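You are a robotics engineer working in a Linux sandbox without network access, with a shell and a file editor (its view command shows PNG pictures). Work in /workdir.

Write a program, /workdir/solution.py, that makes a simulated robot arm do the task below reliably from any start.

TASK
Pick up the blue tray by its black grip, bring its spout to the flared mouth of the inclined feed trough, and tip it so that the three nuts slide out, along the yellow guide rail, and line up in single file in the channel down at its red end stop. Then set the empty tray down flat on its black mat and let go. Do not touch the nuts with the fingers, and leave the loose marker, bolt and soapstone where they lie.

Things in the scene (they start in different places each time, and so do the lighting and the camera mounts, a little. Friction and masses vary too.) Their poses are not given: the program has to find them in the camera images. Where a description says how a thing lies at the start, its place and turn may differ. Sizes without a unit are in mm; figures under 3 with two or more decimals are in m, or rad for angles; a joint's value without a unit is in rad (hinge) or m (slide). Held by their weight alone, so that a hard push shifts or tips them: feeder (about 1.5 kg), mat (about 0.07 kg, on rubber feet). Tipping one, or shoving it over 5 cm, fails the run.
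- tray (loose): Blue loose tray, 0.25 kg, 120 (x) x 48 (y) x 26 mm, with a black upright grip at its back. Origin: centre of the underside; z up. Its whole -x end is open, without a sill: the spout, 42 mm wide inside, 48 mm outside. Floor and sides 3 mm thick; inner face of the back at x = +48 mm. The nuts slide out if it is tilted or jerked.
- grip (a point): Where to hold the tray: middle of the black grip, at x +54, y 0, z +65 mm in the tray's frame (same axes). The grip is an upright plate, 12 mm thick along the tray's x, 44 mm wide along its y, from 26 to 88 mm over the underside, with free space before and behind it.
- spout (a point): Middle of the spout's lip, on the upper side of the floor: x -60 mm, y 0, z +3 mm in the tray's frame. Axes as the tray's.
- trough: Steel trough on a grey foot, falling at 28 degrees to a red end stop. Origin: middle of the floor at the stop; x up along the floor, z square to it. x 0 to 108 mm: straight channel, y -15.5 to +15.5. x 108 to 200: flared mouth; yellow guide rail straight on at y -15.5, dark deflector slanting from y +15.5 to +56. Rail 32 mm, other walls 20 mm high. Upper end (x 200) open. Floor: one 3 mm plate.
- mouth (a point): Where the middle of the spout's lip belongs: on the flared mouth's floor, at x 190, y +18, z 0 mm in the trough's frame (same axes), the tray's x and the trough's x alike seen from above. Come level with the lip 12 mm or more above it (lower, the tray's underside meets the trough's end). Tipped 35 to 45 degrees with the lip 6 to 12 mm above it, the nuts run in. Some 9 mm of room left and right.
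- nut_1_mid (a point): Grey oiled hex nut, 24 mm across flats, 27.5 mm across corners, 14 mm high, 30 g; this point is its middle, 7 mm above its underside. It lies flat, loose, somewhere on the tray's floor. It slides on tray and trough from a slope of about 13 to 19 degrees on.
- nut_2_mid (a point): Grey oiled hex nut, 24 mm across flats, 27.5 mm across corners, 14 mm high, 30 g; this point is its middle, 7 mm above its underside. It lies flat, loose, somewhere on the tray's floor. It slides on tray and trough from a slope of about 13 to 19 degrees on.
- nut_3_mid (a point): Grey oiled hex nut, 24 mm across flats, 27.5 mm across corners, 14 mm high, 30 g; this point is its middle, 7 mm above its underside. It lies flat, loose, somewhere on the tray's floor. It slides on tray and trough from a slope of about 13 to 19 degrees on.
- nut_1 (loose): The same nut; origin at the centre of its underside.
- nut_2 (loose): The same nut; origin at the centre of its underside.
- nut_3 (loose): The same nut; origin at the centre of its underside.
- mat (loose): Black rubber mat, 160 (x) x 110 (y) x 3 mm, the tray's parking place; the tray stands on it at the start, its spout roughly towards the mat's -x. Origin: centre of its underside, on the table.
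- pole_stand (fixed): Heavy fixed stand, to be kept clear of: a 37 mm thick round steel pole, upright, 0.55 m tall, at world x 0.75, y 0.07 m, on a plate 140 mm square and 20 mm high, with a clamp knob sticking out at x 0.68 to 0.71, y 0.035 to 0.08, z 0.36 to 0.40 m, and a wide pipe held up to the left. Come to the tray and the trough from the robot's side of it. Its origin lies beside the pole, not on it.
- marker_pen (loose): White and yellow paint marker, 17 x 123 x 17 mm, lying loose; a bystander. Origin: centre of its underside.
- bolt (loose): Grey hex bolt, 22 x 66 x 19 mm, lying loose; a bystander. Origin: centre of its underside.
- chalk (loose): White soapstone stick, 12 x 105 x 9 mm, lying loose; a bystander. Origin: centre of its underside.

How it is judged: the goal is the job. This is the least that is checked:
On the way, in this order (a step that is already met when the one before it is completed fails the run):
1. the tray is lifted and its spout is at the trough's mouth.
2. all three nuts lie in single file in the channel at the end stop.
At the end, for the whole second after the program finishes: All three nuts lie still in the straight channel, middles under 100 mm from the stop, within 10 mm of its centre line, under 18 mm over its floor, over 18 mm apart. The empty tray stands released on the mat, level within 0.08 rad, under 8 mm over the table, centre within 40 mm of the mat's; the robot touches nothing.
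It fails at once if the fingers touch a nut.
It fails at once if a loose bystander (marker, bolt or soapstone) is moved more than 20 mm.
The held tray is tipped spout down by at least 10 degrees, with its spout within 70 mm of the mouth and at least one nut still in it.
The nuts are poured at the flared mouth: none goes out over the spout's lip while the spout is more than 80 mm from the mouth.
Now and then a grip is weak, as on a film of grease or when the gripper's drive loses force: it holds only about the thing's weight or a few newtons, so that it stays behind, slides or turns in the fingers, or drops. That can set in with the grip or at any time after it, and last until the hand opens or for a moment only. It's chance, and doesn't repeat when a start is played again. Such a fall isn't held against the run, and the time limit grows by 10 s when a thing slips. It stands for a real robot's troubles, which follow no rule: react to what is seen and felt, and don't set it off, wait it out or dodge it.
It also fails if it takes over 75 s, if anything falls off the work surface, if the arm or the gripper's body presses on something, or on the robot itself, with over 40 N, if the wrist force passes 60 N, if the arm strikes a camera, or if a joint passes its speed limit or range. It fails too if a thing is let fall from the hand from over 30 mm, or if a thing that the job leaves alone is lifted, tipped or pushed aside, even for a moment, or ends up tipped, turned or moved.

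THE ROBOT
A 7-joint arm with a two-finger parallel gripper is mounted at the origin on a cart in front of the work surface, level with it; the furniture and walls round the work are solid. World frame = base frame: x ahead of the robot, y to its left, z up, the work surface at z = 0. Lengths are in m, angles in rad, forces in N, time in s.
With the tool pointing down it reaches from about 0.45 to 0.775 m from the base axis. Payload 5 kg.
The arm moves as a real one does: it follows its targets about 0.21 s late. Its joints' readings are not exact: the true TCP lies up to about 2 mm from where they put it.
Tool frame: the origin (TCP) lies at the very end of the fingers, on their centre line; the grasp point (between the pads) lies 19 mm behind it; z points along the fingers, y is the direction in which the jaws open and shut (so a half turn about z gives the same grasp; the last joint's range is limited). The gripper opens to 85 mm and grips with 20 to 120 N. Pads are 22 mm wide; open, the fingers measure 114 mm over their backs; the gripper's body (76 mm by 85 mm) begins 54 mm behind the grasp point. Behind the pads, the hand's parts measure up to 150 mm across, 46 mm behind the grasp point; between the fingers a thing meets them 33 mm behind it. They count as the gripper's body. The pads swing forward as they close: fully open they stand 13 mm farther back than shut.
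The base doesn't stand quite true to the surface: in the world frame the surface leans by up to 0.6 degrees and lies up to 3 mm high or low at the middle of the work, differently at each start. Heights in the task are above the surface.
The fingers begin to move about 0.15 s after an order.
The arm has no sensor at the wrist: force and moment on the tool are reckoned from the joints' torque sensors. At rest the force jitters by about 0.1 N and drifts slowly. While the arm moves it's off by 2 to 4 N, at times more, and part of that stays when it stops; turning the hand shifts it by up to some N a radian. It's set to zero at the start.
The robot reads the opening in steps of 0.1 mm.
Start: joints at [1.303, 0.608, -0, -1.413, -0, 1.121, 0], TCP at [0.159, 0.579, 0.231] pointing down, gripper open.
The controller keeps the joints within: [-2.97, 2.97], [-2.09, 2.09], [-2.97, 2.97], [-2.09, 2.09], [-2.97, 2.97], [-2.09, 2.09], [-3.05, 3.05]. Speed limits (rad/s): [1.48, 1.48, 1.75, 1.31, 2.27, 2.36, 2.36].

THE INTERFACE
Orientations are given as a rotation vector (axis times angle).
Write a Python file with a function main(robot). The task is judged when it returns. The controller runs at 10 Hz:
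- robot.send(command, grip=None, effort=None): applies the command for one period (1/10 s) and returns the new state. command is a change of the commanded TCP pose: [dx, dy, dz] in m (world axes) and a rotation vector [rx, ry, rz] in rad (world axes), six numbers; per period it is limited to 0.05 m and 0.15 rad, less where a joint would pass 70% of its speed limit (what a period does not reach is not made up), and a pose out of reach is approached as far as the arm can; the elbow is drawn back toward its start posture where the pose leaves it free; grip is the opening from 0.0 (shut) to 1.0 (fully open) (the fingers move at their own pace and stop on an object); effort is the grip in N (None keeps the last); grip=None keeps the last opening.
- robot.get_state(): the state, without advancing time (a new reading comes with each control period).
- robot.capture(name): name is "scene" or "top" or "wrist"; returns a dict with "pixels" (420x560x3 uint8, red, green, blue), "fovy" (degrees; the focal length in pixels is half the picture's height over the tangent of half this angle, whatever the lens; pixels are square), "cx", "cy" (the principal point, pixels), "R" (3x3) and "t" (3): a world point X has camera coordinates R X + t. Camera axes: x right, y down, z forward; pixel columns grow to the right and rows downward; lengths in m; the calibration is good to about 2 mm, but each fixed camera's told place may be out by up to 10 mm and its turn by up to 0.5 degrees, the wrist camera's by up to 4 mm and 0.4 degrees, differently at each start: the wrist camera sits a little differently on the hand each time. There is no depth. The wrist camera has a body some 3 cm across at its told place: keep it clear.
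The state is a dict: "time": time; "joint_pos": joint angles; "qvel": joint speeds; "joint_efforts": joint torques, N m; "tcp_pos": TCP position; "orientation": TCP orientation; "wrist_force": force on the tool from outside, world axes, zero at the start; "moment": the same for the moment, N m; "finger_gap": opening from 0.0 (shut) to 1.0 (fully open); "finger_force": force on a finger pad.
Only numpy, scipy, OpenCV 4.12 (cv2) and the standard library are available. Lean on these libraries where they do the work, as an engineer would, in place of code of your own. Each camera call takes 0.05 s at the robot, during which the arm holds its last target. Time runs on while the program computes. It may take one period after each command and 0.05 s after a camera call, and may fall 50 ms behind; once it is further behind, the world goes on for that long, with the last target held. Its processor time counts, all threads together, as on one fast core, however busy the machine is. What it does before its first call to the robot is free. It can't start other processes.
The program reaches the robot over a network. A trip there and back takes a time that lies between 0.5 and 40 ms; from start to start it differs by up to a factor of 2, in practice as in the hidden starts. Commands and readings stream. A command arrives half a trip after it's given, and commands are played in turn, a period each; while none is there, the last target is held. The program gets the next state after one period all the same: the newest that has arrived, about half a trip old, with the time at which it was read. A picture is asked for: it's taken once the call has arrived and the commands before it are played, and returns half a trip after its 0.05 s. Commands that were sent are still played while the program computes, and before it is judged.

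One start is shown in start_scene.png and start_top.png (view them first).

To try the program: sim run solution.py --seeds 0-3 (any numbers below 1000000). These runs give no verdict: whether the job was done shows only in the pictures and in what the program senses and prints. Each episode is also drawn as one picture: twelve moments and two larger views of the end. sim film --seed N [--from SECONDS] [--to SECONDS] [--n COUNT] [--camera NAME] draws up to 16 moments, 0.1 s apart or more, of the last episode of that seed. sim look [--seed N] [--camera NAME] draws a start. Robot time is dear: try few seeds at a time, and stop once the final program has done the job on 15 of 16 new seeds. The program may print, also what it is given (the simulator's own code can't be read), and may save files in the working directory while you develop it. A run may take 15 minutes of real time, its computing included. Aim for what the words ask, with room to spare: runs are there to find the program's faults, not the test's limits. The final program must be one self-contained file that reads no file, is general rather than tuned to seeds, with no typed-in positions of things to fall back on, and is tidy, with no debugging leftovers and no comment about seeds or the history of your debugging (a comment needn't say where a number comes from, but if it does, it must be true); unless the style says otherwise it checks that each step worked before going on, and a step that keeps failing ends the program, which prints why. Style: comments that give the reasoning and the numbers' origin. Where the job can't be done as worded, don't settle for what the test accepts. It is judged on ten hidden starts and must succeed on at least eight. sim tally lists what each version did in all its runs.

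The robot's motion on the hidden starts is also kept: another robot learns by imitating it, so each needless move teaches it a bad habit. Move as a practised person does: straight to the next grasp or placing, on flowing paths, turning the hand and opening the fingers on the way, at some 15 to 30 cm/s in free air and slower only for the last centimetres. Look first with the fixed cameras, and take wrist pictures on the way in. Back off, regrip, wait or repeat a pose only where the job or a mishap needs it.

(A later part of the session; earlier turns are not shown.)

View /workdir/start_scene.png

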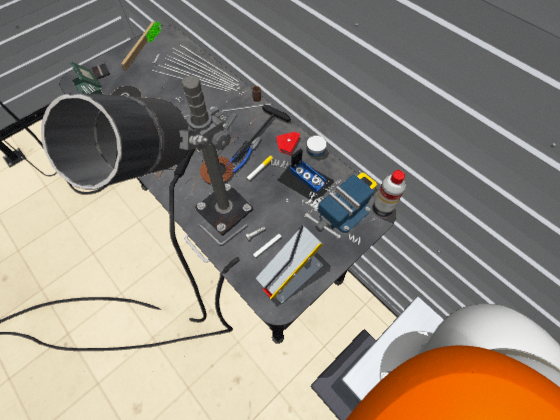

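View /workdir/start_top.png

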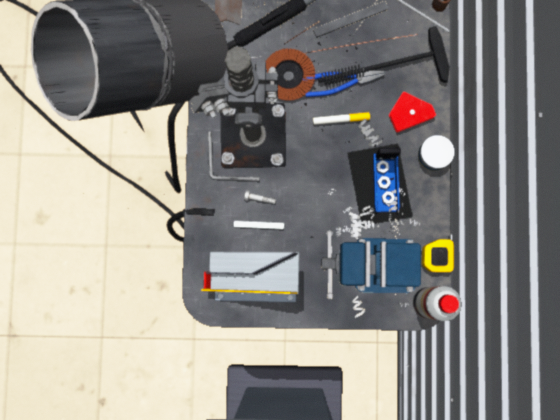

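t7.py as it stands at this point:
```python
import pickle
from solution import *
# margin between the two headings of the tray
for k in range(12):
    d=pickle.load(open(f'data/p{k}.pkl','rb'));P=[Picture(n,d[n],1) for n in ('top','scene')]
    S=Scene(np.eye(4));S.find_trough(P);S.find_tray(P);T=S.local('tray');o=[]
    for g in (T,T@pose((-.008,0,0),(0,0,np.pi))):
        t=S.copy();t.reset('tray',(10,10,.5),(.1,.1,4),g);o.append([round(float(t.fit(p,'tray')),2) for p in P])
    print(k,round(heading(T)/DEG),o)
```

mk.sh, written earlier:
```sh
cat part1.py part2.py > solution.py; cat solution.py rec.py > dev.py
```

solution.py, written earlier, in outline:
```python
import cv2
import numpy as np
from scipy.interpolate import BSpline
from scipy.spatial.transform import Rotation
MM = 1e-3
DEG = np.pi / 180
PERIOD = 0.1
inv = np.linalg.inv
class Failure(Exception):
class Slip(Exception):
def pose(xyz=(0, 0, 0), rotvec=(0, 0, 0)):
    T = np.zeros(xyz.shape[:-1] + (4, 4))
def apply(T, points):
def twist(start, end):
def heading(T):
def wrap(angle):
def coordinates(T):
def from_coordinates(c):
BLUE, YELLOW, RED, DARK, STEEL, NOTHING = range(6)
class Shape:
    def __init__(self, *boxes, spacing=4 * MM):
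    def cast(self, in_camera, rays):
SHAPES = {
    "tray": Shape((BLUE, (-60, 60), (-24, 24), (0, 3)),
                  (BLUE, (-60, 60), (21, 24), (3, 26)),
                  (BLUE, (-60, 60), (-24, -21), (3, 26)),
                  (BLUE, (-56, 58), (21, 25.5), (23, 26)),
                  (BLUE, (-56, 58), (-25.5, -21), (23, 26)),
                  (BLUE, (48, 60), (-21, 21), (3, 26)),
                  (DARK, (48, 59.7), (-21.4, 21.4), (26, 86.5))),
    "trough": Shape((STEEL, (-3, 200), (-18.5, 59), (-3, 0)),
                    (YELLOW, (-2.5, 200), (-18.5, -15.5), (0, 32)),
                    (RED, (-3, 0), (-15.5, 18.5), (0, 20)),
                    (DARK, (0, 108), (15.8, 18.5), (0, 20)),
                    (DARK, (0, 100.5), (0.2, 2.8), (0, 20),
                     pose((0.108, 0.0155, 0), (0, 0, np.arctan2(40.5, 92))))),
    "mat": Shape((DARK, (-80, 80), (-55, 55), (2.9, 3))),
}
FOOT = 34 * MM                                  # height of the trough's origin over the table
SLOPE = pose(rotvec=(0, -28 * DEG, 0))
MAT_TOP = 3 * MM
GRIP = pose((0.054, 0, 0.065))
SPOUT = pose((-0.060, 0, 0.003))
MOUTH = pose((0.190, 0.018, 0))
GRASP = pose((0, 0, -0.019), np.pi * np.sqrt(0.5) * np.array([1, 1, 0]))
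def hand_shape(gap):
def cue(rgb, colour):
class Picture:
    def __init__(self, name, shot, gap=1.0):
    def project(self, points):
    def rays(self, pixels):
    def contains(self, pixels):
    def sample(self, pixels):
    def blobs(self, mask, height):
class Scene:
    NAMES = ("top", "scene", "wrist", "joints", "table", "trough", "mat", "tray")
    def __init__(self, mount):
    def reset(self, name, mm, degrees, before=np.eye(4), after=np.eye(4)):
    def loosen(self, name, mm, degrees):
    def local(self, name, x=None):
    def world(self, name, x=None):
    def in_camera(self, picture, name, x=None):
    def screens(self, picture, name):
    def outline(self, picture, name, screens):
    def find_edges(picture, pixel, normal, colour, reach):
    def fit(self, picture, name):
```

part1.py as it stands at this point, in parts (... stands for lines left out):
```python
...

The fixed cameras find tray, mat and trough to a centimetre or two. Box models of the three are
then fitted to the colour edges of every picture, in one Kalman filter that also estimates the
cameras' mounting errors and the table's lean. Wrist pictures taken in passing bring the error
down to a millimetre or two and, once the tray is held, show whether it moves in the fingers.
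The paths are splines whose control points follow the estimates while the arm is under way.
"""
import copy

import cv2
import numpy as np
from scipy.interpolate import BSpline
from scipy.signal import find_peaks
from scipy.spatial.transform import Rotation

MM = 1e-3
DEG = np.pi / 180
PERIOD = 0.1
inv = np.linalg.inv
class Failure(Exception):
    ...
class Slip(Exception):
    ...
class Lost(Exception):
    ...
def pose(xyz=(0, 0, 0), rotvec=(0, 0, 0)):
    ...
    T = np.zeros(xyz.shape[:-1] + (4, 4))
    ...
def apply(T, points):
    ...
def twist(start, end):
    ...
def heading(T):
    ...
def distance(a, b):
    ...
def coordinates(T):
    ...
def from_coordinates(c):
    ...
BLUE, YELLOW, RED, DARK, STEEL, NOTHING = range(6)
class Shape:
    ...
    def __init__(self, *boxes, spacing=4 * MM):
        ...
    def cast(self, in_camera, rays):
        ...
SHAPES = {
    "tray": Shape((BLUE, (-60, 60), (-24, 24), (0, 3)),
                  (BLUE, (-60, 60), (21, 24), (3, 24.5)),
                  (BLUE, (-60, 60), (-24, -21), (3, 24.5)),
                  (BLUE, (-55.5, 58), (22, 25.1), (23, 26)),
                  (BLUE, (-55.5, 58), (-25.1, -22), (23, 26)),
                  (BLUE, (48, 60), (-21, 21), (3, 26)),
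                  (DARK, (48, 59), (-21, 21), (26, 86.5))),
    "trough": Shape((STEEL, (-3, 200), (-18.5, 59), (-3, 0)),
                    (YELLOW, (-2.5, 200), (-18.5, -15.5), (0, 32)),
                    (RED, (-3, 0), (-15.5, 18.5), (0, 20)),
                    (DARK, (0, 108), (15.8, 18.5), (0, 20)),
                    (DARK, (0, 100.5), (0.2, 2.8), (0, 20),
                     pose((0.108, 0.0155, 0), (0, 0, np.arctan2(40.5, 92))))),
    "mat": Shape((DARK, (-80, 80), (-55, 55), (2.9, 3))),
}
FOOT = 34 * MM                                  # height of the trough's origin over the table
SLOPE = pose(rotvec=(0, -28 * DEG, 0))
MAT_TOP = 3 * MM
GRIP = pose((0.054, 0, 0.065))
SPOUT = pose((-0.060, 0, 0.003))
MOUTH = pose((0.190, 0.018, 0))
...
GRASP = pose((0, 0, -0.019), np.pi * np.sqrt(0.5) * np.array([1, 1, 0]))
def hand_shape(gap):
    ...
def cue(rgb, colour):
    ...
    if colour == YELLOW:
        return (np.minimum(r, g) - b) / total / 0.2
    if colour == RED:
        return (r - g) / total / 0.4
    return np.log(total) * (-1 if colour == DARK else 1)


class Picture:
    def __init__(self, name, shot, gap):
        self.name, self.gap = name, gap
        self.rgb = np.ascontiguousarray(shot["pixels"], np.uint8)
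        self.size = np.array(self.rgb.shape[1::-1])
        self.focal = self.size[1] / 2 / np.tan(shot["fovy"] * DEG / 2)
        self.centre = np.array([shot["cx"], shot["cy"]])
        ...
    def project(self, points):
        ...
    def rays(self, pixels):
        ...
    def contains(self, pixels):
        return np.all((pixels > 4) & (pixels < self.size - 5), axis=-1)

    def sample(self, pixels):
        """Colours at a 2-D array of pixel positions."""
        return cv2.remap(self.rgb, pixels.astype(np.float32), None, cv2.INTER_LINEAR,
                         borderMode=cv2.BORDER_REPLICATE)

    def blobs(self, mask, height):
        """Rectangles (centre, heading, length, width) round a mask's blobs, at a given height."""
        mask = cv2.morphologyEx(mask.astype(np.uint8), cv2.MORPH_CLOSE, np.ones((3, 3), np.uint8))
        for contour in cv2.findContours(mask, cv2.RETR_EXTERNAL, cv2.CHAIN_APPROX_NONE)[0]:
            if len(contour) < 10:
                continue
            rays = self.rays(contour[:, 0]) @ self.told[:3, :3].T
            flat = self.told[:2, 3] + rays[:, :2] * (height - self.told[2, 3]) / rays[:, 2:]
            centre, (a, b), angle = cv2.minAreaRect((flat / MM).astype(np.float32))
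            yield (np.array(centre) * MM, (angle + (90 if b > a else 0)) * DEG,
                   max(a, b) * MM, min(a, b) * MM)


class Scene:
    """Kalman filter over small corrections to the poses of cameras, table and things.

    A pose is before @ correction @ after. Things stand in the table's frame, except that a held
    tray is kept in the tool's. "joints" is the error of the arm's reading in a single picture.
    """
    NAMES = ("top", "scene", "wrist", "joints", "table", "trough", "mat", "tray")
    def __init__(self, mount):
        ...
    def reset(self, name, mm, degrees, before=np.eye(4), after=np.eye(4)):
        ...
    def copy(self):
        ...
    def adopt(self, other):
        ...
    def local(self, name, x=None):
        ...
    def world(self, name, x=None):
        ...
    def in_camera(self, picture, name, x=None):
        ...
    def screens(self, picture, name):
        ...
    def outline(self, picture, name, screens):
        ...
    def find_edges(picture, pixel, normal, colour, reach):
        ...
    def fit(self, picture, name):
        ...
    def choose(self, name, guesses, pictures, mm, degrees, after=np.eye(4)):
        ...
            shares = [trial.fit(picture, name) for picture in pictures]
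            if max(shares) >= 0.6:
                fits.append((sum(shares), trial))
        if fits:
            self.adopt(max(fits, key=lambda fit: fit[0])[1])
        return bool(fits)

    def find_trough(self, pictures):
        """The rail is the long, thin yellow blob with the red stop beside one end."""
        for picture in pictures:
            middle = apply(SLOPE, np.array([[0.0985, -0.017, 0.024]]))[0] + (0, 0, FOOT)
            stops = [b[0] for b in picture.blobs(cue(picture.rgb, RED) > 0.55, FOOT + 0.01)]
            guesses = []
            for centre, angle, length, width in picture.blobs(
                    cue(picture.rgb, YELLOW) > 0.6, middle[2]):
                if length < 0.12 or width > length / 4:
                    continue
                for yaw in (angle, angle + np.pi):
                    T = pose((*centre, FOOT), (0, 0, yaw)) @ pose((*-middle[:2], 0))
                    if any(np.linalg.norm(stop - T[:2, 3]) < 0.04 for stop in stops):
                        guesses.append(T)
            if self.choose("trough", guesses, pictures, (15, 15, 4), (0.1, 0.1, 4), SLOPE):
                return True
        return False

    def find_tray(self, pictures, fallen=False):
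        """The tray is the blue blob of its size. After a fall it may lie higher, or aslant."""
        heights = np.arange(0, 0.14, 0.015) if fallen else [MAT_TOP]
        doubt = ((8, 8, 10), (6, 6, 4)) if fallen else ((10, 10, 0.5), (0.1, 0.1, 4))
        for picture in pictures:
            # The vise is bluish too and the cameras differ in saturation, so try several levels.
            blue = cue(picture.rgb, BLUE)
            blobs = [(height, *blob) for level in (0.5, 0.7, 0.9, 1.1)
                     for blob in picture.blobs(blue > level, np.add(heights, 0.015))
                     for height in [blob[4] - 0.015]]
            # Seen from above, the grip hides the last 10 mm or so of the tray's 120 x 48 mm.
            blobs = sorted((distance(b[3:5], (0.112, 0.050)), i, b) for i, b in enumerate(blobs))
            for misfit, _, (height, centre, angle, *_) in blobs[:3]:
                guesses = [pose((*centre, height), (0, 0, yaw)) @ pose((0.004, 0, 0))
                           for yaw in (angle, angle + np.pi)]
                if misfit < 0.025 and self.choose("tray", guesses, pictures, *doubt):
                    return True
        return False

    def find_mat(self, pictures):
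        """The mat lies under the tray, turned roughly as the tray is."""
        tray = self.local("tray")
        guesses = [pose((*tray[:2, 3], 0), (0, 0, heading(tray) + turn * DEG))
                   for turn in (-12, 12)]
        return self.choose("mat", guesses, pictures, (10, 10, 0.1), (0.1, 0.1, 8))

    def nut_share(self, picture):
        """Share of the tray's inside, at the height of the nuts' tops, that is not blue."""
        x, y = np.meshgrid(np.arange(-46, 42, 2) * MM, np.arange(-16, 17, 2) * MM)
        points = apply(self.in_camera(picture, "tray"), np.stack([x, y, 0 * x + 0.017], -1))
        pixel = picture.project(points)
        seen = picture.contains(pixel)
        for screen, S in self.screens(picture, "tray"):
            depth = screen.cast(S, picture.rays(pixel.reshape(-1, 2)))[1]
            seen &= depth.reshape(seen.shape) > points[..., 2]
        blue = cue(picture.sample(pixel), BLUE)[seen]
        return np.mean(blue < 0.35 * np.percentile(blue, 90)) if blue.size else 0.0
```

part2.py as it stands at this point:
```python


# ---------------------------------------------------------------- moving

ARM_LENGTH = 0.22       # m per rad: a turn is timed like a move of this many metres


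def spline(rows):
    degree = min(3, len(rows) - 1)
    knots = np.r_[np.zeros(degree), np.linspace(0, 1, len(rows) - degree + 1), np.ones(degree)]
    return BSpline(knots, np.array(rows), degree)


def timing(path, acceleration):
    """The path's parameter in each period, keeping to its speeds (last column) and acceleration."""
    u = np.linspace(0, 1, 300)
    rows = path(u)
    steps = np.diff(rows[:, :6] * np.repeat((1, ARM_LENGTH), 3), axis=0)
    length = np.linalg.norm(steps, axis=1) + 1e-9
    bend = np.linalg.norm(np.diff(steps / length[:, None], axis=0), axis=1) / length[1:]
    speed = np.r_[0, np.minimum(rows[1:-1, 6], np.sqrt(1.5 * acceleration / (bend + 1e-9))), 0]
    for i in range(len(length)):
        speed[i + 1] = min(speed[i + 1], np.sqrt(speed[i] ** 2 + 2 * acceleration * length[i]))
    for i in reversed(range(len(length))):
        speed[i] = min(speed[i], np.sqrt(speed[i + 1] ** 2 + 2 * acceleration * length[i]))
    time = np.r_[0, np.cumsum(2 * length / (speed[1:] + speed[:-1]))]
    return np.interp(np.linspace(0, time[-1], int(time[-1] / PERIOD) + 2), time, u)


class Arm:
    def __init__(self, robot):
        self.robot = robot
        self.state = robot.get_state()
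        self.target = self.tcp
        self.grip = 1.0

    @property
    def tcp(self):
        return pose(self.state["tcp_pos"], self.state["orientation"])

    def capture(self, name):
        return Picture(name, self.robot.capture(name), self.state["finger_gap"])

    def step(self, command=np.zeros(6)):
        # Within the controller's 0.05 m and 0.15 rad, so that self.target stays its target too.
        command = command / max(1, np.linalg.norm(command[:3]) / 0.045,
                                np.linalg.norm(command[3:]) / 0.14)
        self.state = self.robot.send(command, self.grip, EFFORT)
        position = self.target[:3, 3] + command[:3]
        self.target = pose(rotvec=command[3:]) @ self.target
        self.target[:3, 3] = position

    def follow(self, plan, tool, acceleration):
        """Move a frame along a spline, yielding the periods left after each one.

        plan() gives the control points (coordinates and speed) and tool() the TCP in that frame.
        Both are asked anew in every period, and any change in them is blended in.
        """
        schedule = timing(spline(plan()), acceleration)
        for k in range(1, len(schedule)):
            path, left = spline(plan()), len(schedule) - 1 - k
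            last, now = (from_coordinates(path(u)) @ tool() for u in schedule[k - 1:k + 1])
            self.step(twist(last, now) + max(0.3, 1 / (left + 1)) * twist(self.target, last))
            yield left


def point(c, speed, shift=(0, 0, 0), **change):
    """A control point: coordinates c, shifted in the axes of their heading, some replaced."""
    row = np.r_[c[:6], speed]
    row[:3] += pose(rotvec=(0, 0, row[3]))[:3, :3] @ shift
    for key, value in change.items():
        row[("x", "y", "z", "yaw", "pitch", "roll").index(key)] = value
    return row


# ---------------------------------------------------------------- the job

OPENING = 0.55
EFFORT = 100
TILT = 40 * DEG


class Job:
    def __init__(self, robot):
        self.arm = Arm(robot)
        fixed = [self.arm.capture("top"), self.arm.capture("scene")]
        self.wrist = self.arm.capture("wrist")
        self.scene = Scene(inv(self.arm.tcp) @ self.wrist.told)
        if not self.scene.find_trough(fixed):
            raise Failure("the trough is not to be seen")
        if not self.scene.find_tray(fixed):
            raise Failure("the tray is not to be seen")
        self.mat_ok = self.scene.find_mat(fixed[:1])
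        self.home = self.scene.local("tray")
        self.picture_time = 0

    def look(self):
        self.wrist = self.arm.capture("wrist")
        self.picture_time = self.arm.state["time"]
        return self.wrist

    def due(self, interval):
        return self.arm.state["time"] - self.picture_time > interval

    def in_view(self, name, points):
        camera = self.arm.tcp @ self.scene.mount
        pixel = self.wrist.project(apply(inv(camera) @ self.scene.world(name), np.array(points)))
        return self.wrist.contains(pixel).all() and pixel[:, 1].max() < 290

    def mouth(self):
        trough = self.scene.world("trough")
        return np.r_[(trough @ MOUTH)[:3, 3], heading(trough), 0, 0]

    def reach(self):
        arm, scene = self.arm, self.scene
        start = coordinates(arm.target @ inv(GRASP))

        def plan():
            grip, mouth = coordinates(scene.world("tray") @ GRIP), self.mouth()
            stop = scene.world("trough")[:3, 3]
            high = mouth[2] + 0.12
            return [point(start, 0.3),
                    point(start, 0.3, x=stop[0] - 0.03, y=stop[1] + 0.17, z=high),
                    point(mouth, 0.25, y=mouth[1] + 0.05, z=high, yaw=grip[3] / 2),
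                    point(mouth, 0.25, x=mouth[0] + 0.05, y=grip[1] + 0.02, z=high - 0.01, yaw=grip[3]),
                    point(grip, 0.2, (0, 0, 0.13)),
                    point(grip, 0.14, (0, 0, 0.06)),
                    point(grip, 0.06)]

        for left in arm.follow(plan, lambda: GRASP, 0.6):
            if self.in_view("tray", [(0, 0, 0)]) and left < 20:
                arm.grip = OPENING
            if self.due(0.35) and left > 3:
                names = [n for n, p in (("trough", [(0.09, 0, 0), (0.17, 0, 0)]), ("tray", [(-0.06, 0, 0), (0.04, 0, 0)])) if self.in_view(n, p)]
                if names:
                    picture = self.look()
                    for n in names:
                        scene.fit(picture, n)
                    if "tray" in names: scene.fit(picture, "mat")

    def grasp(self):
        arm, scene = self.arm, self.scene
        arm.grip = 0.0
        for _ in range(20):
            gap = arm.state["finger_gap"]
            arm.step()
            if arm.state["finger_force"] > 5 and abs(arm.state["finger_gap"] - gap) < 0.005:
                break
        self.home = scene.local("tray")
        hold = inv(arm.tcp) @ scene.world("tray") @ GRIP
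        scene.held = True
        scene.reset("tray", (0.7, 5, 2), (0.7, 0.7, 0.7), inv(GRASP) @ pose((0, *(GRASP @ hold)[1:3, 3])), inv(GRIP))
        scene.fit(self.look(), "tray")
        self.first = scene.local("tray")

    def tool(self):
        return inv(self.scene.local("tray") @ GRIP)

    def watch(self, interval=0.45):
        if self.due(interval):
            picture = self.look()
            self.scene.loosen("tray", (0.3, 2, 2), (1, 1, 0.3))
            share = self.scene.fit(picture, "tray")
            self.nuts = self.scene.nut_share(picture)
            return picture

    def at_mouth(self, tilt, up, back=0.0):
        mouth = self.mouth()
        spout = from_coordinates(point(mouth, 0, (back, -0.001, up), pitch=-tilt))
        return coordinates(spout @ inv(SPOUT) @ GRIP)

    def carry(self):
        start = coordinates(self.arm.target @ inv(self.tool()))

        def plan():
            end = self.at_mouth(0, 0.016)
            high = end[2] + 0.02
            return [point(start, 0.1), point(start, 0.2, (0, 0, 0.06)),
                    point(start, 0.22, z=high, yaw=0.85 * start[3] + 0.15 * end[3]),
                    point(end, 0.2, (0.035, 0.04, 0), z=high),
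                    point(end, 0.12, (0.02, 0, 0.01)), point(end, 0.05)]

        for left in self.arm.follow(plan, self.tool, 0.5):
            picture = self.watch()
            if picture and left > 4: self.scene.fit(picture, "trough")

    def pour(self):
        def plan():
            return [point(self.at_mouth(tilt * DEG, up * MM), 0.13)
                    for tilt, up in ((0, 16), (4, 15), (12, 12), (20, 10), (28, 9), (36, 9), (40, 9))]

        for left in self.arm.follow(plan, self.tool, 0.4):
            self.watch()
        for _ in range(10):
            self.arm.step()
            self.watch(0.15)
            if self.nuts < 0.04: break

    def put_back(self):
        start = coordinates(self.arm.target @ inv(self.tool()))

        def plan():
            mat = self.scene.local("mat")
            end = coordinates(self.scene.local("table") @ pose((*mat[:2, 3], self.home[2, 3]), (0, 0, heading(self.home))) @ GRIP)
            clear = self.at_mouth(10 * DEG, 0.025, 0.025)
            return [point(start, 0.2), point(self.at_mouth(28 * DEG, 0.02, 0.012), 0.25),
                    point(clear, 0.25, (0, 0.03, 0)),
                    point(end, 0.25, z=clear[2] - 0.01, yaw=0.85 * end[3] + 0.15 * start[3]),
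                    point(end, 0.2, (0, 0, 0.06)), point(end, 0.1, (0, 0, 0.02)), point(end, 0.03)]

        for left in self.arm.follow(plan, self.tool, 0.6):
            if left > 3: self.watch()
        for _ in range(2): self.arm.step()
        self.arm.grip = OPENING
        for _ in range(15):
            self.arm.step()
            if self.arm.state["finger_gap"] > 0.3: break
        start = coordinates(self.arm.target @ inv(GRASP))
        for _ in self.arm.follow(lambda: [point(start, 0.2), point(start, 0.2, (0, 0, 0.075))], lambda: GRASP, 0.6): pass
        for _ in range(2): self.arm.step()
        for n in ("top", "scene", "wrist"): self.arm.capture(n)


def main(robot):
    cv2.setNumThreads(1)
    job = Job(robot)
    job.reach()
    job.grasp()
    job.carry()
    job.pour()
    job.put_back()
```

```bash
cd /workdir; python3 - <<'E'
s=open('part1.py').read()
a=s.index("    def blobs(");b=s.index("class Scene")
s=s[:a]+'''    def blobs(self, colour, level, heights):
        """Rectangles round a colour's blobs, as they would lie at each of the given heights."""
        mask = (cue(self.rgb, colour) > level).astype(np.uint8)
        mask = cv2.morphologyEx(mask, cv2.MORPH_CLOSE, np.ones((3, 3), np.uint8))
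        contours = cv2.findContours(mask, cv2.RETR_EXTERNAL, cv2.CHAIN_APPROX_NONE)[0]
        for contour in (c for c in contours if len(c) >= 10):
            rays = self.rays(contour[:, 0]) @ self.told[:3, :3].T
            for height in heights:
                flat = self.told[:2, 3] + rays[:, :2] * (height - self.told[2, 3]) / rays[:, 2:]
                (x, y), (a, b), angle = cv2.minAreaRect((flat / MM).astype(np.float32))
                yield Blob(np.array([x * MM, y * MM, height]), (angle + 90 * (b > a)) * DEG,
                           max(a, b) * MM, min(a, b) * MM)


'''+s[b:]
s=s.replace("class Picture:",'Blob = namedtuple("Blob", "centre heading length width")\n\n\nclass Picture:')
s=s.replace("import copy\n","import copy\nfrom collections import namedtuple\n")
a=s.index("    def find_trough")
s=s[:a]+'''    def find_trough(self, pictures):
        """The rail is the long, thin yellow blob with the red stop beside one end."""
        rail = apply(SLOPE, np.array([[0.099, -0.017, 0.024]]))[0]      # its middle
        for picture in pictures:
            stops = [blob.centre for blob in picture.blobs(RED, 0.55, [FOOT + 0.01])]
            guesses = [pose(blob.centre, (0, 0, blob.heading + turn)) @ pose(-rail)
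                       for blob in picture.blobs(YELLOW, 0.6, [FOOT + rail[2]])
                       if blob.length > max(0.12, 4 * blob.width) for turn in (0, np.pi)]
            guesses = [T for T in guesses if any(distance(s, T[:3, 3]) < 0.04 for s in stops)]
            if self.choose("trough", guesses, pictures, (15, 15, 1.5), (0.1, 0.1, 4), SLOPE):
                return True
        return False

    def find_tray(self, pictures, fallen=False):
        """The tray is the blue blob of its size. After a fall it may lie higher, or aslant."""
        # Seen from above the grip hides the tray's back, which leaves this size about this middle.
        size, middle = (0.112, 0.050), np.array([-0.004, 0, 0.015])
        heights = middle[2] + (np.arange(0, 0.14, 0.015) if fallen else np.array([MAT_TOP]))
        doubt = ((8, 8, 10), (6, 6, 4)) if fallen else ((10, 10, 0.5), (0.1, 0.1, 4))
        for picture in pictures:
            # The vise is bluish too and the cameras differ in saturation, so try several levels.
            blobs = [blob for level in (0.5, 0.7, 0.9, 1.1)
                     for blob in picture.blobs(BLUE, level, heights)]
            blobs.sort(key=lambda blob: distance((blob.length, blob.width), size))
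            guesses = [pose(blob.centre, (0, 0, blob.heading + turn)) @ pose(-middle)
                       for blob in blobs[:4 if fallen else 1] for turn in (0, np.pi)
                       if distance((blob.length, blob.width), size) < 0.025]
            if self.choose("tray", guesses, pictures, *doubt):
                return True
        return False

    def find_mat(self, pictures):
        """The mat lies under the tray, turned roughly as the tray is."""
        tray = self.local("tray")
        guesses = [pose((*tray[:2, 3], 0), (0, 0, heading(tray) + turn * DEG))
                   for turn in (-12, 12)]
        return self.choose("mat", guesses, pictures, (10, 10, 0.1), (0.1, 0.1, 8))

    def nut_share(self, picture):
        """Share of the tray's inside, at the height of the nuts' tops, that is not blue.

        Each nut makes about 0.2.
        """
        x, y = np.meshgrid(np.arange(-46, 42, 2) * MM, np.arange(-16, 17, 2) * MM)
        points = apply(self.in_camera(picture, "tray"), np.stack([x, y, 0 * x + 0.017], -1))
        pixel = picture.project(points)
        seen = picture.contains(pixel)
        for screen, S in self.screens(picture, "tray"):
            depth = screen.cast(S, picture.rays(pixel.reshape(-1, 2)))[1]
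            seen &= depth.reshape(seen.shape) > points[..., 2]
        blue = cue(picture.sample(pixel), BLUE)[seen]
        return np.mean(blue < 0.35 * np.percentile(blue, 90)) if blue.size else 0.0

    def nuts_in_channel(self, picture):
        """Count the bright rings in a plan view of the channel, drawn at 1 mm to the pixel."""
        x, y = np.meshgrid(np.arange(-6, 113) * MM, np.arange(-18, 19) * MM)
        points = apply(self.in_camera(picture, "trough"), np.stack([x, y, 0 * x + 0.014], -1))
        plan = cue(picture.sample(picture.project(points)), STEEL)
        radius = np.hypot(*np.mgrid[-12:13, -12:13])
        ring = cv2.GaussianBlur(((radius > 7) & (radius < 11.5)).astype(np.float32), (0, 0), 1.5)
        match = cv2.matchTemplate(plan, ring, cv2.TM_CCOEFF_NORMED,
                                  mask=(radius <= 12).astype(np.float32))
        match = np.where(np.abs(match) <= 1, match, 0).max(0)
        return len(find_peaks(match, height=0.6, distance=18)[0])
'''
open('part1.py','w').write(s)
E
cat > part2.py <<'E'


# ---------------------------------------------------------------- moving

# Metres that a radian of heading, pitch and roll counts as in timing a path. Pitch and roll swing
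# the wrist, 0.3 m behind the TCP; a change of heading only turns the last joint.
LEVER = np.array([1, 1, 1, 0.18, 0.3, 0.3])


def point(c, speed, shift=(0, 0, 0), **change):
    """A control point: coordinates c, shifted in the axes of their heading, some replaced."""
    row = np.r_[c[:6], speed]
    row[:3] += pose(rotvec=(0, 0, row[3]))[:3, :3] @ shift
    for key, value in change.items():
        row[("x", "y", "z", "yaw", "pitch", "roll").index(key)] = value
    return row


def spline(rows):
    degree = min(3, len(rows) - 1)
    knots = np.r_[np.zeros(degree), np.linspace(0, 1, len(rows) - degree + 1), np.ones(degree)]
    return BSpline(knots, np.array(rows), degree)


def timing(path, acceleration):
    """The path's parameter in each period, keeping to its speeds (last column) and acceleration."""
    u = np.linspace(0, 1, 200)
    rows = path(u)
    steps = np.diff(rows[:, :6] * LEVER, axis=0)
    length = np.linalg.norm(steps, axis=1) + 1e-9
    bend = np.linalg.norm(np.diff(steps / length[:, None], axis=0), axis=1) / length[1:]
    speed = np.r_[0, np.minimum(rows[1:-1, 6], np.sqrt(1.5 * acceleration / (bend + 1e-9))), 0]
    for i in range(len(length)):
        speed[i + 1] = min(speed[i + 1], np.sqrt(speed[i] ** 2 + 2 * acceleration * length[i]))
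    for i in reversed(range(len(length))):
        speed[i] = min(speed[i], np.sqrt(speed[i + 1] ** 2 + 2 * acceleration * length[i]))
    time = np.r_[0, np.cumsum(2 * length / (speed[1:] + speed[:-1]))]
    return np.interp(np.linspace(0, time[-1], int(time[-1] / PERIOD) + 2), time, u)


class Arm:
    def __init__(self, robot):
        self.robot = robot
        self.state = robot.get_state()
        self.target = self.tcp
        self.grip, self.effort = 1.0, None

    @property
    def tcp(self):
        return pose(self.state["tcp_pos"], self.state["orientation"])

    @property
    def gap(self):
        return self.state["finger_gap"] * 85 * MM

    @property
    def force(self):
        return np.linalg.norm(self.state["wrist_force"])

    def capture(self, name):
        return Picture(name, self.robot.capture(name), self.state["finger_gap"])

    def step(self, command=np.zeros(6)):
        # Within the controller's 0.05 m and 0.15 rad, so that self.target stays its target too.
        command = command / max(1, np.linalg.norm(command[:3]) / 0.045,
                                np.linalg.norm(command[3:]) / 0.145)
        self.state = self.robot.send(command, self.grip, self.effort)
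        position = self.target[:3, 3] + command[:3]
        self.target = pose(rotvec=command[3:]) @ self.target
        self.target[:3, 3] = position

    def halt(self):
        """Stop where the arm is, instead of at the target that runs 0.2 s ahead of it."""
        self.step(twist(self.target, self.tcp))

    def settle(self):
        """Let the arm arrive, and make up for any motion that the controller has cut short."""
        goal = self.target
        for _ in range(25):
            if np.linalg.norm(twist(self.tcp, goal) * LEVER) < 1.5 * MM or self.force > TOUCH:
                return
            before = self.tcp
            self.step(0.5 * twist(self.target, goal))
            if np.linalg.norm(twist(before, self.tcp) * LEVER) < 0.1 * MM:
                self.target = self.tcp
        raise Failure("the arm cannot reach the pose that the job needs")

    def follow(self, plan, tool, acceleration):
        """Move a frame along a spline, yielding the number of periods left after each one.

        plan() gives the control points (coordinates and speed) and tool() the TCP in that frame.
        Both are asked anew in every period, and any change in them is blended in.
        """
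        schedule = timing(spline(plan()), acceleration)
        for k in range(1, len(schedule)):
            path, left = spline(plan()), len(schedule) - 1 - k
            last, now = (from_coordinates(path(u)) @ tool() for u in schedule[k - 1:k + 1])
            self.step(twist(last, now) + max(0.3, 1 / (left + 1)) * twist(self.target, last))
            yield left


# ---------------------------------------------------------------- the job

OPENING = 0.55          # 47 mm: 17 mm of room either side of the grip, and quick to close
EFFORT, FULL_EFFORT = 60, 120
TOUCH = 12              # N: clear of the arm's own force error and the tray's weight
CLEARANCE = 0.025       # of the carried tray over the mouth; the vise beside it is no higher
KNOB = np.array([[0.68, 0.035], [0.71, 0.08]])      # the stand's knob in plan, from the task
# Tilt in degrees and the lip's height over the mouth in mm: the task's windows, with the lip
# already low when the nuts begin to slide at 13 to 19 degrees.
POUR = ((0, 16), (4, 15), (12, 12), (20, 10), (28, 9), (35, 9), (38, 9))


class Job:
    """Paths are laid out for the grip's frame: where it is held, or would be by the empty hand."""

    def __init__(self, robot):
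        self.arm = Arm(robot)
        fixed = [self.arm.capture("top"), self.arm.capture("scene")]
        self.look()
        self.scene = Scene(inv(self.arm.tcp) @ self.picture.told)
        if not self.scene.find_trough(fixed):
            raise Failure("the trough is not to be seen")
        if not self.scene.find_tray(fixed):
            raise Failure("the tray is not to be seen")
        self.home = self.scene.local("tray")
        self.mat_seen = self.scene.find_mat(fixed[:1]) or self.scene.find_mat(fixed[1:])
        self.poured = False
        # The arm's wrist, 0.07 m in radius and 0.28 m above the grip, is at the knob's height
        # when grasping. If that leaves under 3 cm, lean the hand away about the jaws' axis.
        grip = (self.scene.world("tray") @ GRIP)[:2, 3]
        lean = np.clip((0.10 - distance(grip, np.clip(grip, *KNOB))) / 0.28, 0, 6 * DEG)
        self.empty_tool = pose(rotvec=(lean, 0, 0)) @ GRASP

    def run(self):
        for _ in range(4):
            try:
                self.reach()
                self.grasp()
                try:
                    if not self.poured:
                        self.carry()
                        self.pour()
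                    self.put_back()
                except Slip as slip:
                    print(f"{slip}: setting it down to grip it anew")
                    self.retrace()
                self.release()
            except Lost as lost:
                print(f"{lost}: looking for it")
                self.relocate()
            if self.poured and self.parked():
                self.withdraw()
                return
        raise Failure("four grasps of the tray did not get the job done")

    # ------------------------------------------------------------ where things are

    def look(self):
        self.picture = self.arm.capture("wrist")
        self.picture_time = self.arm.state["time"]
        return self.picture

    def due(self, periods):
        return self.arm.state["time"] - self.picture_time > (periods + 0.1) * PERIOD

    def in_view(self, name, *points):
        """Whether the wrist camera now sees these points of a thing, clear of the fingers."""
        T = inv(self.arm.tcp @ self.scene.mount) @ self.scene.world(name)
        pixel = self.picture.project(apply(T, np.array(points, float)))
        return self.picture.contains(pixel).all() and pixel[:, 1].max() < 0.7 * self.picture.size[1]

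    def tool(self):
        """The TCP in the grip's frame."""
        return inv(self.scene.local("tray") @ GRIP) if self.scene.held else self.empty_tool

    def here(self):
        return coordinates(self.arm.target @ inv(self.tool()))

    def mouth(self):
        trough = self.scene.world("trough")
        return np.r_[(trough @ MOUTH)[:3, 3], heading(trough), 0, 0]

    def at_mouth(self, tilt, up, back=0.0):
        """The grip's coordinates with the lip so far above and behind the mouth, tipped so far."""
        spout = from_coordinates(point(self.mouth(), 0, (back, 0, up), pitch=-tilt))
        return coordinates(spout @ inv(SPOUT) @ GRIP)

    def parking_place(self):
        """In the table's frame: the mat's middle, or where the tray stood if the mat is unclear."""
        place = self.home.copy()
        if self.mat_seen:
            place[:2, 3] = self.scene.local("mat")[:2, 3]
        return place

    def parked(self):
        """Whether the tray stands flat and wholly on the mat."""
        off = twist(self.parking_place(), self.scene.local("tray"))
        up = self.scene.local("tray")[2, 2]
        return (np.hypot(*off[:2]) < 0.02 and abs(off[2]) < 4 * MM and abs(off[5]) < 25 * DEG
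                and up > np.cos(3.5 * DEG))

    # ------------------------------------------------------------ taking the tray

    def reach(self):
        """Bring the open fingers round the grip, measuring trough and tray on the way."""
        arm, scene, start = self.arm, self.scene, self.here()
        off = (inv(scene.world("tray") @ GRIP) @ from_coordinates(start))[:3, 3]
        beside = abs(off[0]) < 0.012 and np.linalg.norm(off) < 0.05
        beyond_trough = start[1] > scene.world("trough")[1, 3]

        def plan():
            grip = scene.world("tray") @ GRIP
            end, near, above = (coordinates(grip @ pose((0, 0, up))) for up in (0, 0.06, 0.12))
            if beside:
                return [point(start, 0.1), point(end, 0.06)]
            if beyond_trough:
                # Over the trough, which the camera is to see, then out to the tray only once
                # past the pole stand.
                stop, mouth = scene.world("trough")[:3, 3], self.mouth()
                x, z = min(mouth[0], KNOB[0, 0] - 0.18), mouth[2] + 0.12
                way = [point(start, 0.3, x=x - 0.06, y=stop[1] + 0.17, z=z),
                       point(mouth, 0.28, x=x, y=mouth[1] + 0.05, z=z, yaw=end[3] / 2),
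                       point(end, 0.26, x=x + 0.04, y=end[1] - 0.01, z=z - 0.01)]
            else:
                way = [point(start, 0.2, z=max(start[2], above[2]))]
            return [point(start, 0.3), *way, point(above, 0.22), point(near, 0.17),
                    point(end, 0.07)]

        seen = not beyond_trough
        for left in arm.follow(plan, self.tool, 0.6):
            if left < 20:
                arm.grip = OPENING
            if arm.force > 2 * TOUCH:
                arm.halt()
                raise Lost("the hand met something on its way to the tray")
            if self.due(3) and left > 5:
                trough = self.in_view("trough", (0.09, 0, 0), (0.17, 0, 0))
                tray = self.in_view("tray", (-0.06, 0, 0), (0.04, 0, 0))
                if trough or tray:
                    self.look()
                if trough:
                    scene.fit(self.picture, "trough")
                if tray:
                    seen |= scene.fit(self.picture, "tray") > 0.7
                if tray and self.mat_seen:
                    scene.fit(self.picture, "mat")
            if left == 8 and not seen:
                arm.halt()
                raise Lost("the tray is not where the fixed cameras saw it")

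    def grasp(self):
        arm, scene = self.arm, self.scene
        arm.grip, arm.effort = 0.0, EFFORT
        for count in range(12):
            gap = arm.gap
            arm.step()
            if count >= 2 and gap < 0.02 and abs(arm.gap - gap) < 0.5 * MM:
                break
            if arm.gap < 0.014 and arm.state["finger_force"] > 0.8 * EFFORT:
                break
        if not 0.008 < arm.gap < 0.015:
            raise Lost("the fingers did not close on the tray's grip")
        # The jaws centre and square the grip; across and along the pads it stays as it stood.
        stood = coordinates(self.empty_tool @ inv(arm.tcp) @ scene.world("tray") @ GRIP)
        self.before_grasp = scene.local("tray")
        self.held_gap, self.trail, self.sliding = arm.gap, [], 0
        scene.held = True
        scene.reset("tray", (0.7, 5, 1.5), 0.5,
                    inv(self.empty_tool) @ from_coordinates(stood * (0, 1, 1, 0, 0, 1)), inv(GRIP))
        if scene.fit(self.look(), "tray") < 0.5:
            raise Lost("the tray is not to be seen in the fingers")
        self.first_hold = scene.local("tray")

    # ------------------------------------------------------------ holding it

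    def watch(self, periods=4):
        """Feel for the tray, and look at it every few periods or when something feels wrong.

        Returns the picture, if one was taken. self.sliding counts the pictures in a row in which
        the tray had moved in the fingers.
        """
        arm, scene = self.arm, self.scene
        if arm.gap < 0.007:
            arm.halt()
            raise Lost("the tray has left the fingers")
        uneasy = (self.sliding or arm.force > TOUCH or arm.state["finger_force"] < EFFORT / 2
                  or abs(arm.gap - self.held_gap) > MM)
        if uneasy:
            arm.effort = FULL_EFFORT
        if not (uneasy or self.due(periods)):
            return None
        picture, hold, trial = self.look(), scene.local("tray") @ GRIP, scene.copy()
        self.held_gap = arm.gap
        # First look where it was, then as if it had slid down the pads, turned or tipped.
        if not (trial.choose("tray", [hold], [picture], (0.3, 1, 1.5), (0.7, 0.7, 0.3), inv(GRIP))
                and self.shift(trial.local("tray"), scene.local("tray")) < 3 * MM):
            guesses = [hold @ pose((0, 0, -down * MM), (roll * DEG, -tip * DEG, 0))
                       for down, roll, tip in ((4, 0, 0), (16, 0, 0), (30, 0, 0), (6, 0, 10),
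                                               (6, 12, 0), (6, -12, 0))]
            trial = scene.copy()
            if not trial.choose("tray", guesses, [picture], (0.5, 2, 5), (4, 3, 0.5), inv(GRIP)):
                self.sliding += 1
                return None
        # The fit wanders by up to 2 mm with what lies behind the tray; only more is a slip.
        if self.shift(trial.local("tray"), scene.local("tray")) < 3 * MM:
            self.sliding = 0
        else:
            scene.adopt(trial)
            self.sliding += 1
            arm.effort = FULL_EFFORT
        return picture

    @staticmethod
    def shift(a, b):
        """The most that the tray's grip or a corner of its lip differs between two poses."""
        marks = np.array([GRIP[:3, 3], (-0.06, -0.024, 0), (-0.06, 0.024, 0)])
        return distance(apply(a, marks), apply(b, marks)).max()

    def slipped(self):
        return self.shift(self.scene.local("tray"), self.first_hold)

    def carry(self):
        """Lift, swing the spout round while rising, and come to the mouth level from behind."""
        arm, scene, start = self.arm, self.scene, self.here()

        def plan():
            end, high = self.at_mouth(0, POUR[0][1] * MM), self.at_mouth(0, CLEARANCE + 0.008)[2]
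            high = max(high, start[2] + 0.03)
            rise, turn = high - start[2], end[3] - start[3]
            level = dict(pitch=0, roll=0)
            return [point(start, 0.06), point(start, 0.2, (0, 0, 0.3 * rise), **level),
                    point(start, 0.24, z=high, yaw=start[3] + 0.35 * turn, **level),
                    point(end, 0.22, (0.035, 0.04, 0), z=high),
                    point(end, 0.13, (0.02, 0, 0.008)), point(end, 0.06)]

        # 0.5 m/s^2 is under a quarter of what makes a nut slide (g tan 13 degrees).
        for left in arm.follow(plan, self.tool, 0.5):
            self.trail.append(self.here())
            picture = self.watch(3)
            if picture and left > 3 and not self.sliding:
                scene.fit(picture, "trough")
            # A brief slip that leaves the pads well on the grip is made up for by the path.
            # In the last second the mouth is nearer than any place to set the tray down.
            weak = self.sliding >= 2 or arm.state["finger_force"] < EFFORT / 4
            if left > 10 and (weak or self.slipped() > 0.014):
                raise Slip("the tray is slipping")
        spout = arm.tcp @ scene.local("tray") @ SPOUT
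        if distance(spout[:2, 3], self.mouth()[:2]) > 0.015:
            arm.settle()

    def pour(self):
        """Tip about the lip; if a nut is still seen in the tray, on to the task's 45 degrees."""
        for stages in (POUR, (POUR[-1], (45, 9))):
            def plan():
                return [point(self.at_mouth(tilt * DEG, up * MM), 0.17) for tilt, up in stages]

            for left in self.arm.follow(plan, self.tool, 0.5):
                if left:
                    self.watch()
            for _ in range(5):
                picture = self.watch(0)
                if picture and self.scene.nut_share(picture) < 0.04:
                    self.poured = True
                    return
                self.arm.step()
        raise Failure("a nut stays in the tray at the full tilt")

    def put_back(self):
        start = self.here()
        tipped = start[4] < -25 * DEG

        def plan():
            end = coordinates(self.scene.local("table") @ self.parking_place() @ GRIP)
            if tipped:
                clear = self.at_mouth(8 * DEG, CLEARANCE + 0.005, 0.025)
                way = [point(self.at_mouth(26 * DEG, 0.02, 0.012), 0.26),
                       point(clear, 0.26, (0, 0.03, 0))]
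            else:
                far = distance(start[:2], end[:2]) > 0.05
                clear = self.at_mouth(0, CLEARANCE + 0.02) if far else end + 0.03
                way = [point(start, 0.2, z=max(clear[2], start[2] + 0.02))]
            over = point(end, 0.25, z=clear[2] - 0.01, yaw=0.75 * end[3] + 0.25 * start[3])
            return [point(start, 0.2), *way, over,
                    point(end, 0.2, z=end[2] + 0.35 * (over[2] - end[2]))], end

        self.set_down(plan)

    def retrace(self):
        """Take the tray back the way it came, which is known to be clear."""
        start = self.here()

        def plan():
            end = coordinates(self.scene.local("table") @ self.before_grasp @ GRIP)
            way = [point(c, 0.24) for c in self.trail[-4::-3] if end[2] + 0.03 < c[2]]
            return [point(start, 0.24), *way], end

        self.set_down(plan)

    def set_down(self, plan):
        """Follow plan()'s points to its end pose, slowly for the last centimetres."""
        arm = self.arm

        def path():
            rows, end = plan()
            # Arm and grip are stiff, about 20 N to the mm: stop a hair short, more after a slip.
            end[2] += (2 if self.slipped() > 3 * MM else 1) * MM
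            above = min(0.02, max(rows[-1][2] - end[2], 0) / 2)
            return [*rows, point(end, 0.1, (0, 0, above)), point(end, 0.03)]

        for left in arm.follow(path, self.tool, 0.6):
            if left < 10 and arm.state["wrist_force"][2] > TOUCH:
                arm.halt()
                return
            if left > 3 or self.sliding:
                self.watch()
        arm.settle()

    def release(self):
        arm, scene = self.arm, self.scene
        tray = inv(scene.local("table")) @ arm.tcp @ scene.local("tray")
        self.open_hand()
        scene.reset("tray", (3, 3, 1), (0.5, 0.5, 2), tray @ pose((0, 0, -MM)))
        if scene.fit(self.look(), "tray") < 0.6:
            raise Lost("the tray is not where it was set down")

    def open_hand(self):
        self.arm.grip, self.scene.held = OPENING, False
        for _ in range(10):
            self.arm.step()
            if self.arm.gap > 0.025:
                return
        raise Failure("the fingers do not open")

    def rise(self, height):
        start = self.here()
        for _ in self.arm.follow(lambda: [point(start, 0.2), point(start, 0.2, (0, 0, height))],
                                 self.tool, 0.7):
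            pass

    def relocate(self):
        """Find a tray that has fallen or was missed, from higher up each time that fails."""
        arm, scene = self.arm, self.scene
        self.open_hand()
        for height in (0, 0.06, 0.06):
            if height:
                self.rise(height)
            arm.step()
            arm.step()
            if scene.find_tray([self.look()], fallen=True):
                break
        else:
            if not scene.find_tray([arm.capture("scene"), arm.capture("top")], fallen=True):
                raise Failure("the tray is not to be found standing upright")
            return
        if scene.local("tray")[2, 2] < np.cos(30 * DEG):
            raise Failure("the tray has fallen over")
        self.poured |= scene.nut_share(self.picture) < 0.08

    def withdraw(self):
        """Lift the fingers clear of the grip and count the nuts, now that the arm hides none."""
        self.rise(0.07)
        if not any(self.scene.nuts_in_channel(self.arm.capture(name)) == 3
                   for name in ("top", "scene")):
            raise Failure("the tray is empty and parked, but three nuts are not seen in the channel")


def main(robot):
    cv2.setNumThreads(1)
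    try:
        Job(robot).run()
        print("Done: three nuts in the channel, the tray on its mat.")
    except Failure as failure:
        print(f"Stopped: {failure}.")
E
sh mk.sh; OMP_NUM_THREADS=1 python3 t7.py
cat > kin.py <<'E'
# offline clearance check of the paths with an ideal lagging arm and known poses
from solution import *
import solution
np.set_printoptions(precision=0,suppress=True,linewidth=200)
class Fake:
    def __init__(s):
        s.T=pose((.1588,.5786,.2313),(2.4981,1.905,0));s.hist=[s.T]*3;s.t=0;s.tr=[];s.job=None;s.g=1;s.cmd=[]
    def get_state(s):
        T=s.hist[-3];return dict(time=s.t,tcp_pos=T[:3,3].copy(),orientation=Rotation.from_matrix(T[:3,:3]).as_rotvec(),finger_gap=max(s.g,.127),finger_force=60,wrist_force=np.zeros(3))
    def send(s,c,g,e):
        T=pose(rotvec=c[3:])@s.T;T[:3,3]=s.T[:3,3]+c[:3];s.T=T;s.hist.append(T);s.t+=.1;s.g=g;s.cmd.append(c)
        w=np.array([.08,.12,.2,.3,.3]);H=(s.hist[:1]*5+s.hist)[-5:]
        M=sum(a*h for a,h in zip(w,H));s.tr.append((M,s.job.scene.held));return s.get_state()
def bd(p,lo,hi): return np.linalg.norm(np.maximum(0,np.maximum(np.array(lo)-p,p-np.array(hi))),axis=-1).min()
rng=np.random.default_rng(0);R=[]
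for n in range(80):
    e=lambda a,b:rng.choice([a,b,rng.uniform(a,b)])
    tx,ty,tyaw=e(.425,.52),e(.105,.205),e(-96,-77);x,y,yaw=e(.62,.665),e(-.195,-.085),e(-35,50)
    r=Fake();j=Job.__new__(Job);r.job=j;j.arm=Arm(r);j.scene=S=Scene(np.eye(4))
    S.reset('trough',1,1,pose((tx,ty,FOOT),(0,0,tyaw*DEG)),SLOPE);S.reset('tray',1,1,pose((x,y,.003),(0,0,yaw*DEG)))
    j.home=S.local('tray');j.mat_seen=False;j.empty_tool=GRASP;j.poured=False
    j.due=lambda p:True;j.in_view=lambda n,*a:n=='tray';j.look=lambda:None;j.picture=None;S.fit=lambda *a:1;j.watch=lambda *a:1;S.nut_share=lambda p:0
    ts=[]
    j.reach();ts.append(r.t);j.grasp();n0=len(r.tr);j.carry();ts.append(r.t);n1=len(r.tr);j.pour();ts.append(r.t);n2=len(r.tr);j.put_back();ts.append(r.t)
    T=np.array([t for t,h in r.tr]);P=apply(T[n0:]@S.local('tray'),SHAPES['tray'].points)
    sh=SHAPES['trough']
    def trd(P): 
        Q=apply(inv(S.world('trough')),P.reshape(-1,3));return min(bd(apply(B,Q),lo,hi) for B,lo,hi in zip(sh.to_box,sh.low,sh.high))
    foot=bd(apply(inv(pose((tx,ty,0),(0,0,tyaw*DEG))),P[np.r_[0:n1-n0-10,n2-n0+8:len(P)]].reshape(-1,3)),(0,-.035,0),(.177,.06,.125))
    vise=min(bd(P,(.43,-.28,0),(.52,-.116,.122)),bd(P,(.40,-.1,0),(.543,-.09,.045)))
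    ax=apply(T,np.array([[0,0,-z] for z in (.2,.25,.3)]));K=((.68,.035,.36),(.71,.08,.4))
    tips=apply(T[:n0],np.array([[0,s*.057,0] for s in (-1,0,1)]))
    c=np.array(r.cmd);nut=apply(T[n0:n1]@S.local('tray'),np.array([[-.035,0,0]]))[:,0];acc=np.linalg.norm(np.diff(nut[:,:2],2,axis=0),axis=1).max()*100
    R.append(np.r_[np.array([vise,foot,trd(P[:n1-n0-6]),trd(P[n1-n0-6:n2-n0]),trd(P[n2-n0+4:]),trd(tips),bd(tips,(.43,-.28,0),(.52,-.116,.122)),bd(P,(.68,0,0),(.82,.14,.04)),bd(ax,*K),bd(apply(T,np.array([[.066,-.01,-.143]])),*K),acc/10]) *1e3,np.diff(np.r_[0,ts])*10,np.linalg.norm(c[:,3:],axis=1).max()*1e3,tx*1e3,ty*1e3,tyaw,x*1e3,y*1e3,yaw])
R=np.array(R);names='vise foot tr_carry tr_pour tr_back tips_tr tips_vise plate knob_ax knob_cam acc t_reach t_carry t_pour t_back w'.split()
for i,n in enumerate(names): print(n,np.percentile(R[:,i],(0,10,50,100)),R[R[:,i].argmin(),-6:])
E
OMP_NUM_THREADS=1 python3 kin.py
```

```text
0 1 [[0.97, 0.96], [0.55, 0.71]]
1 26 [[0.95, 0.98], [0.56, 0.64]]
2 2 [[0.89, 0.91], [0.6, 0.71]]
3 -31 [[0.99, 0.99], [0.9, 0.85]]
4 43 [[0.97, 0.83], [0.57, 0.68]]
5 6 [[0.9, 0.68], [0.58, 0.3]]
6 12 [[0.95, 0.77], [0.59, 0.56]]
7 27 [[0.97, 0.78], [0.58, 0.47]]
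8 4 [[1.0, 0.81], [0.67, 0.62]]
9 -21 [[0.95, 0.92], [0.58, 0.79]]
10 17 [[1.0, 0.99], [0.56, 0.64]]
11 -2 [[1.0, 1.0], [0.76, 0.82]]
vise [ 0. 11. 15. 63.] [ 429.  166.  -95.  621. -195.   50.]
foot [ 0. 13. 20. 28.] [520. 105. -78. 620. -85.  50.]
tr_carry [ 0.  7. 28. 71.] [480. 105. -92. 636. -85.  50.]
tr_pour [5. 5. 5. 5.] [469. 157. -78. 661. -91. -25.]
tr_back [0. 3. 7. 7.] [520. 105. -78. 620. -85.  50.]
tips_tr [25. 56. 65. 69.] [520. 105. -78. 620. -85.  50.]
tips_vise [65. 71. 79. 91.] [ 429.  166.  -95.  621. -195.   50.]
plate [ 23.  35.  91. 164.] [513. 205. -77. 665. -85.  50.]
knob_ax [ 79.  85. 145. 238.] [425. 187. -77. 665. -85.  50.]
knob_cam [ 27.  42.  91. 190.] [ 520.  205.  -77.  629. -131.   50.]
acc [18. 20. 29. 40.] [ 487.  164.  -94.  620. -175.   50.]
t_reach [43. 45. 46. 50.] [493. 205. -77. 620. -85.  44.]
t_carry [20. 23. 29. 37.] [ 520.  105.  -81.  620. -150.  -35.]
t_pour [17. 17. 17. 17.] [ 520.  105.  -96.  661. -128.   11.]
t_back [26. 28. 33. 39.] [ 520.  105.  -81.  620. -150.  -35.]
w [ 68.  80. 114. 135.] [ 435.  205.  -77.  649. -195.  -35.]
```

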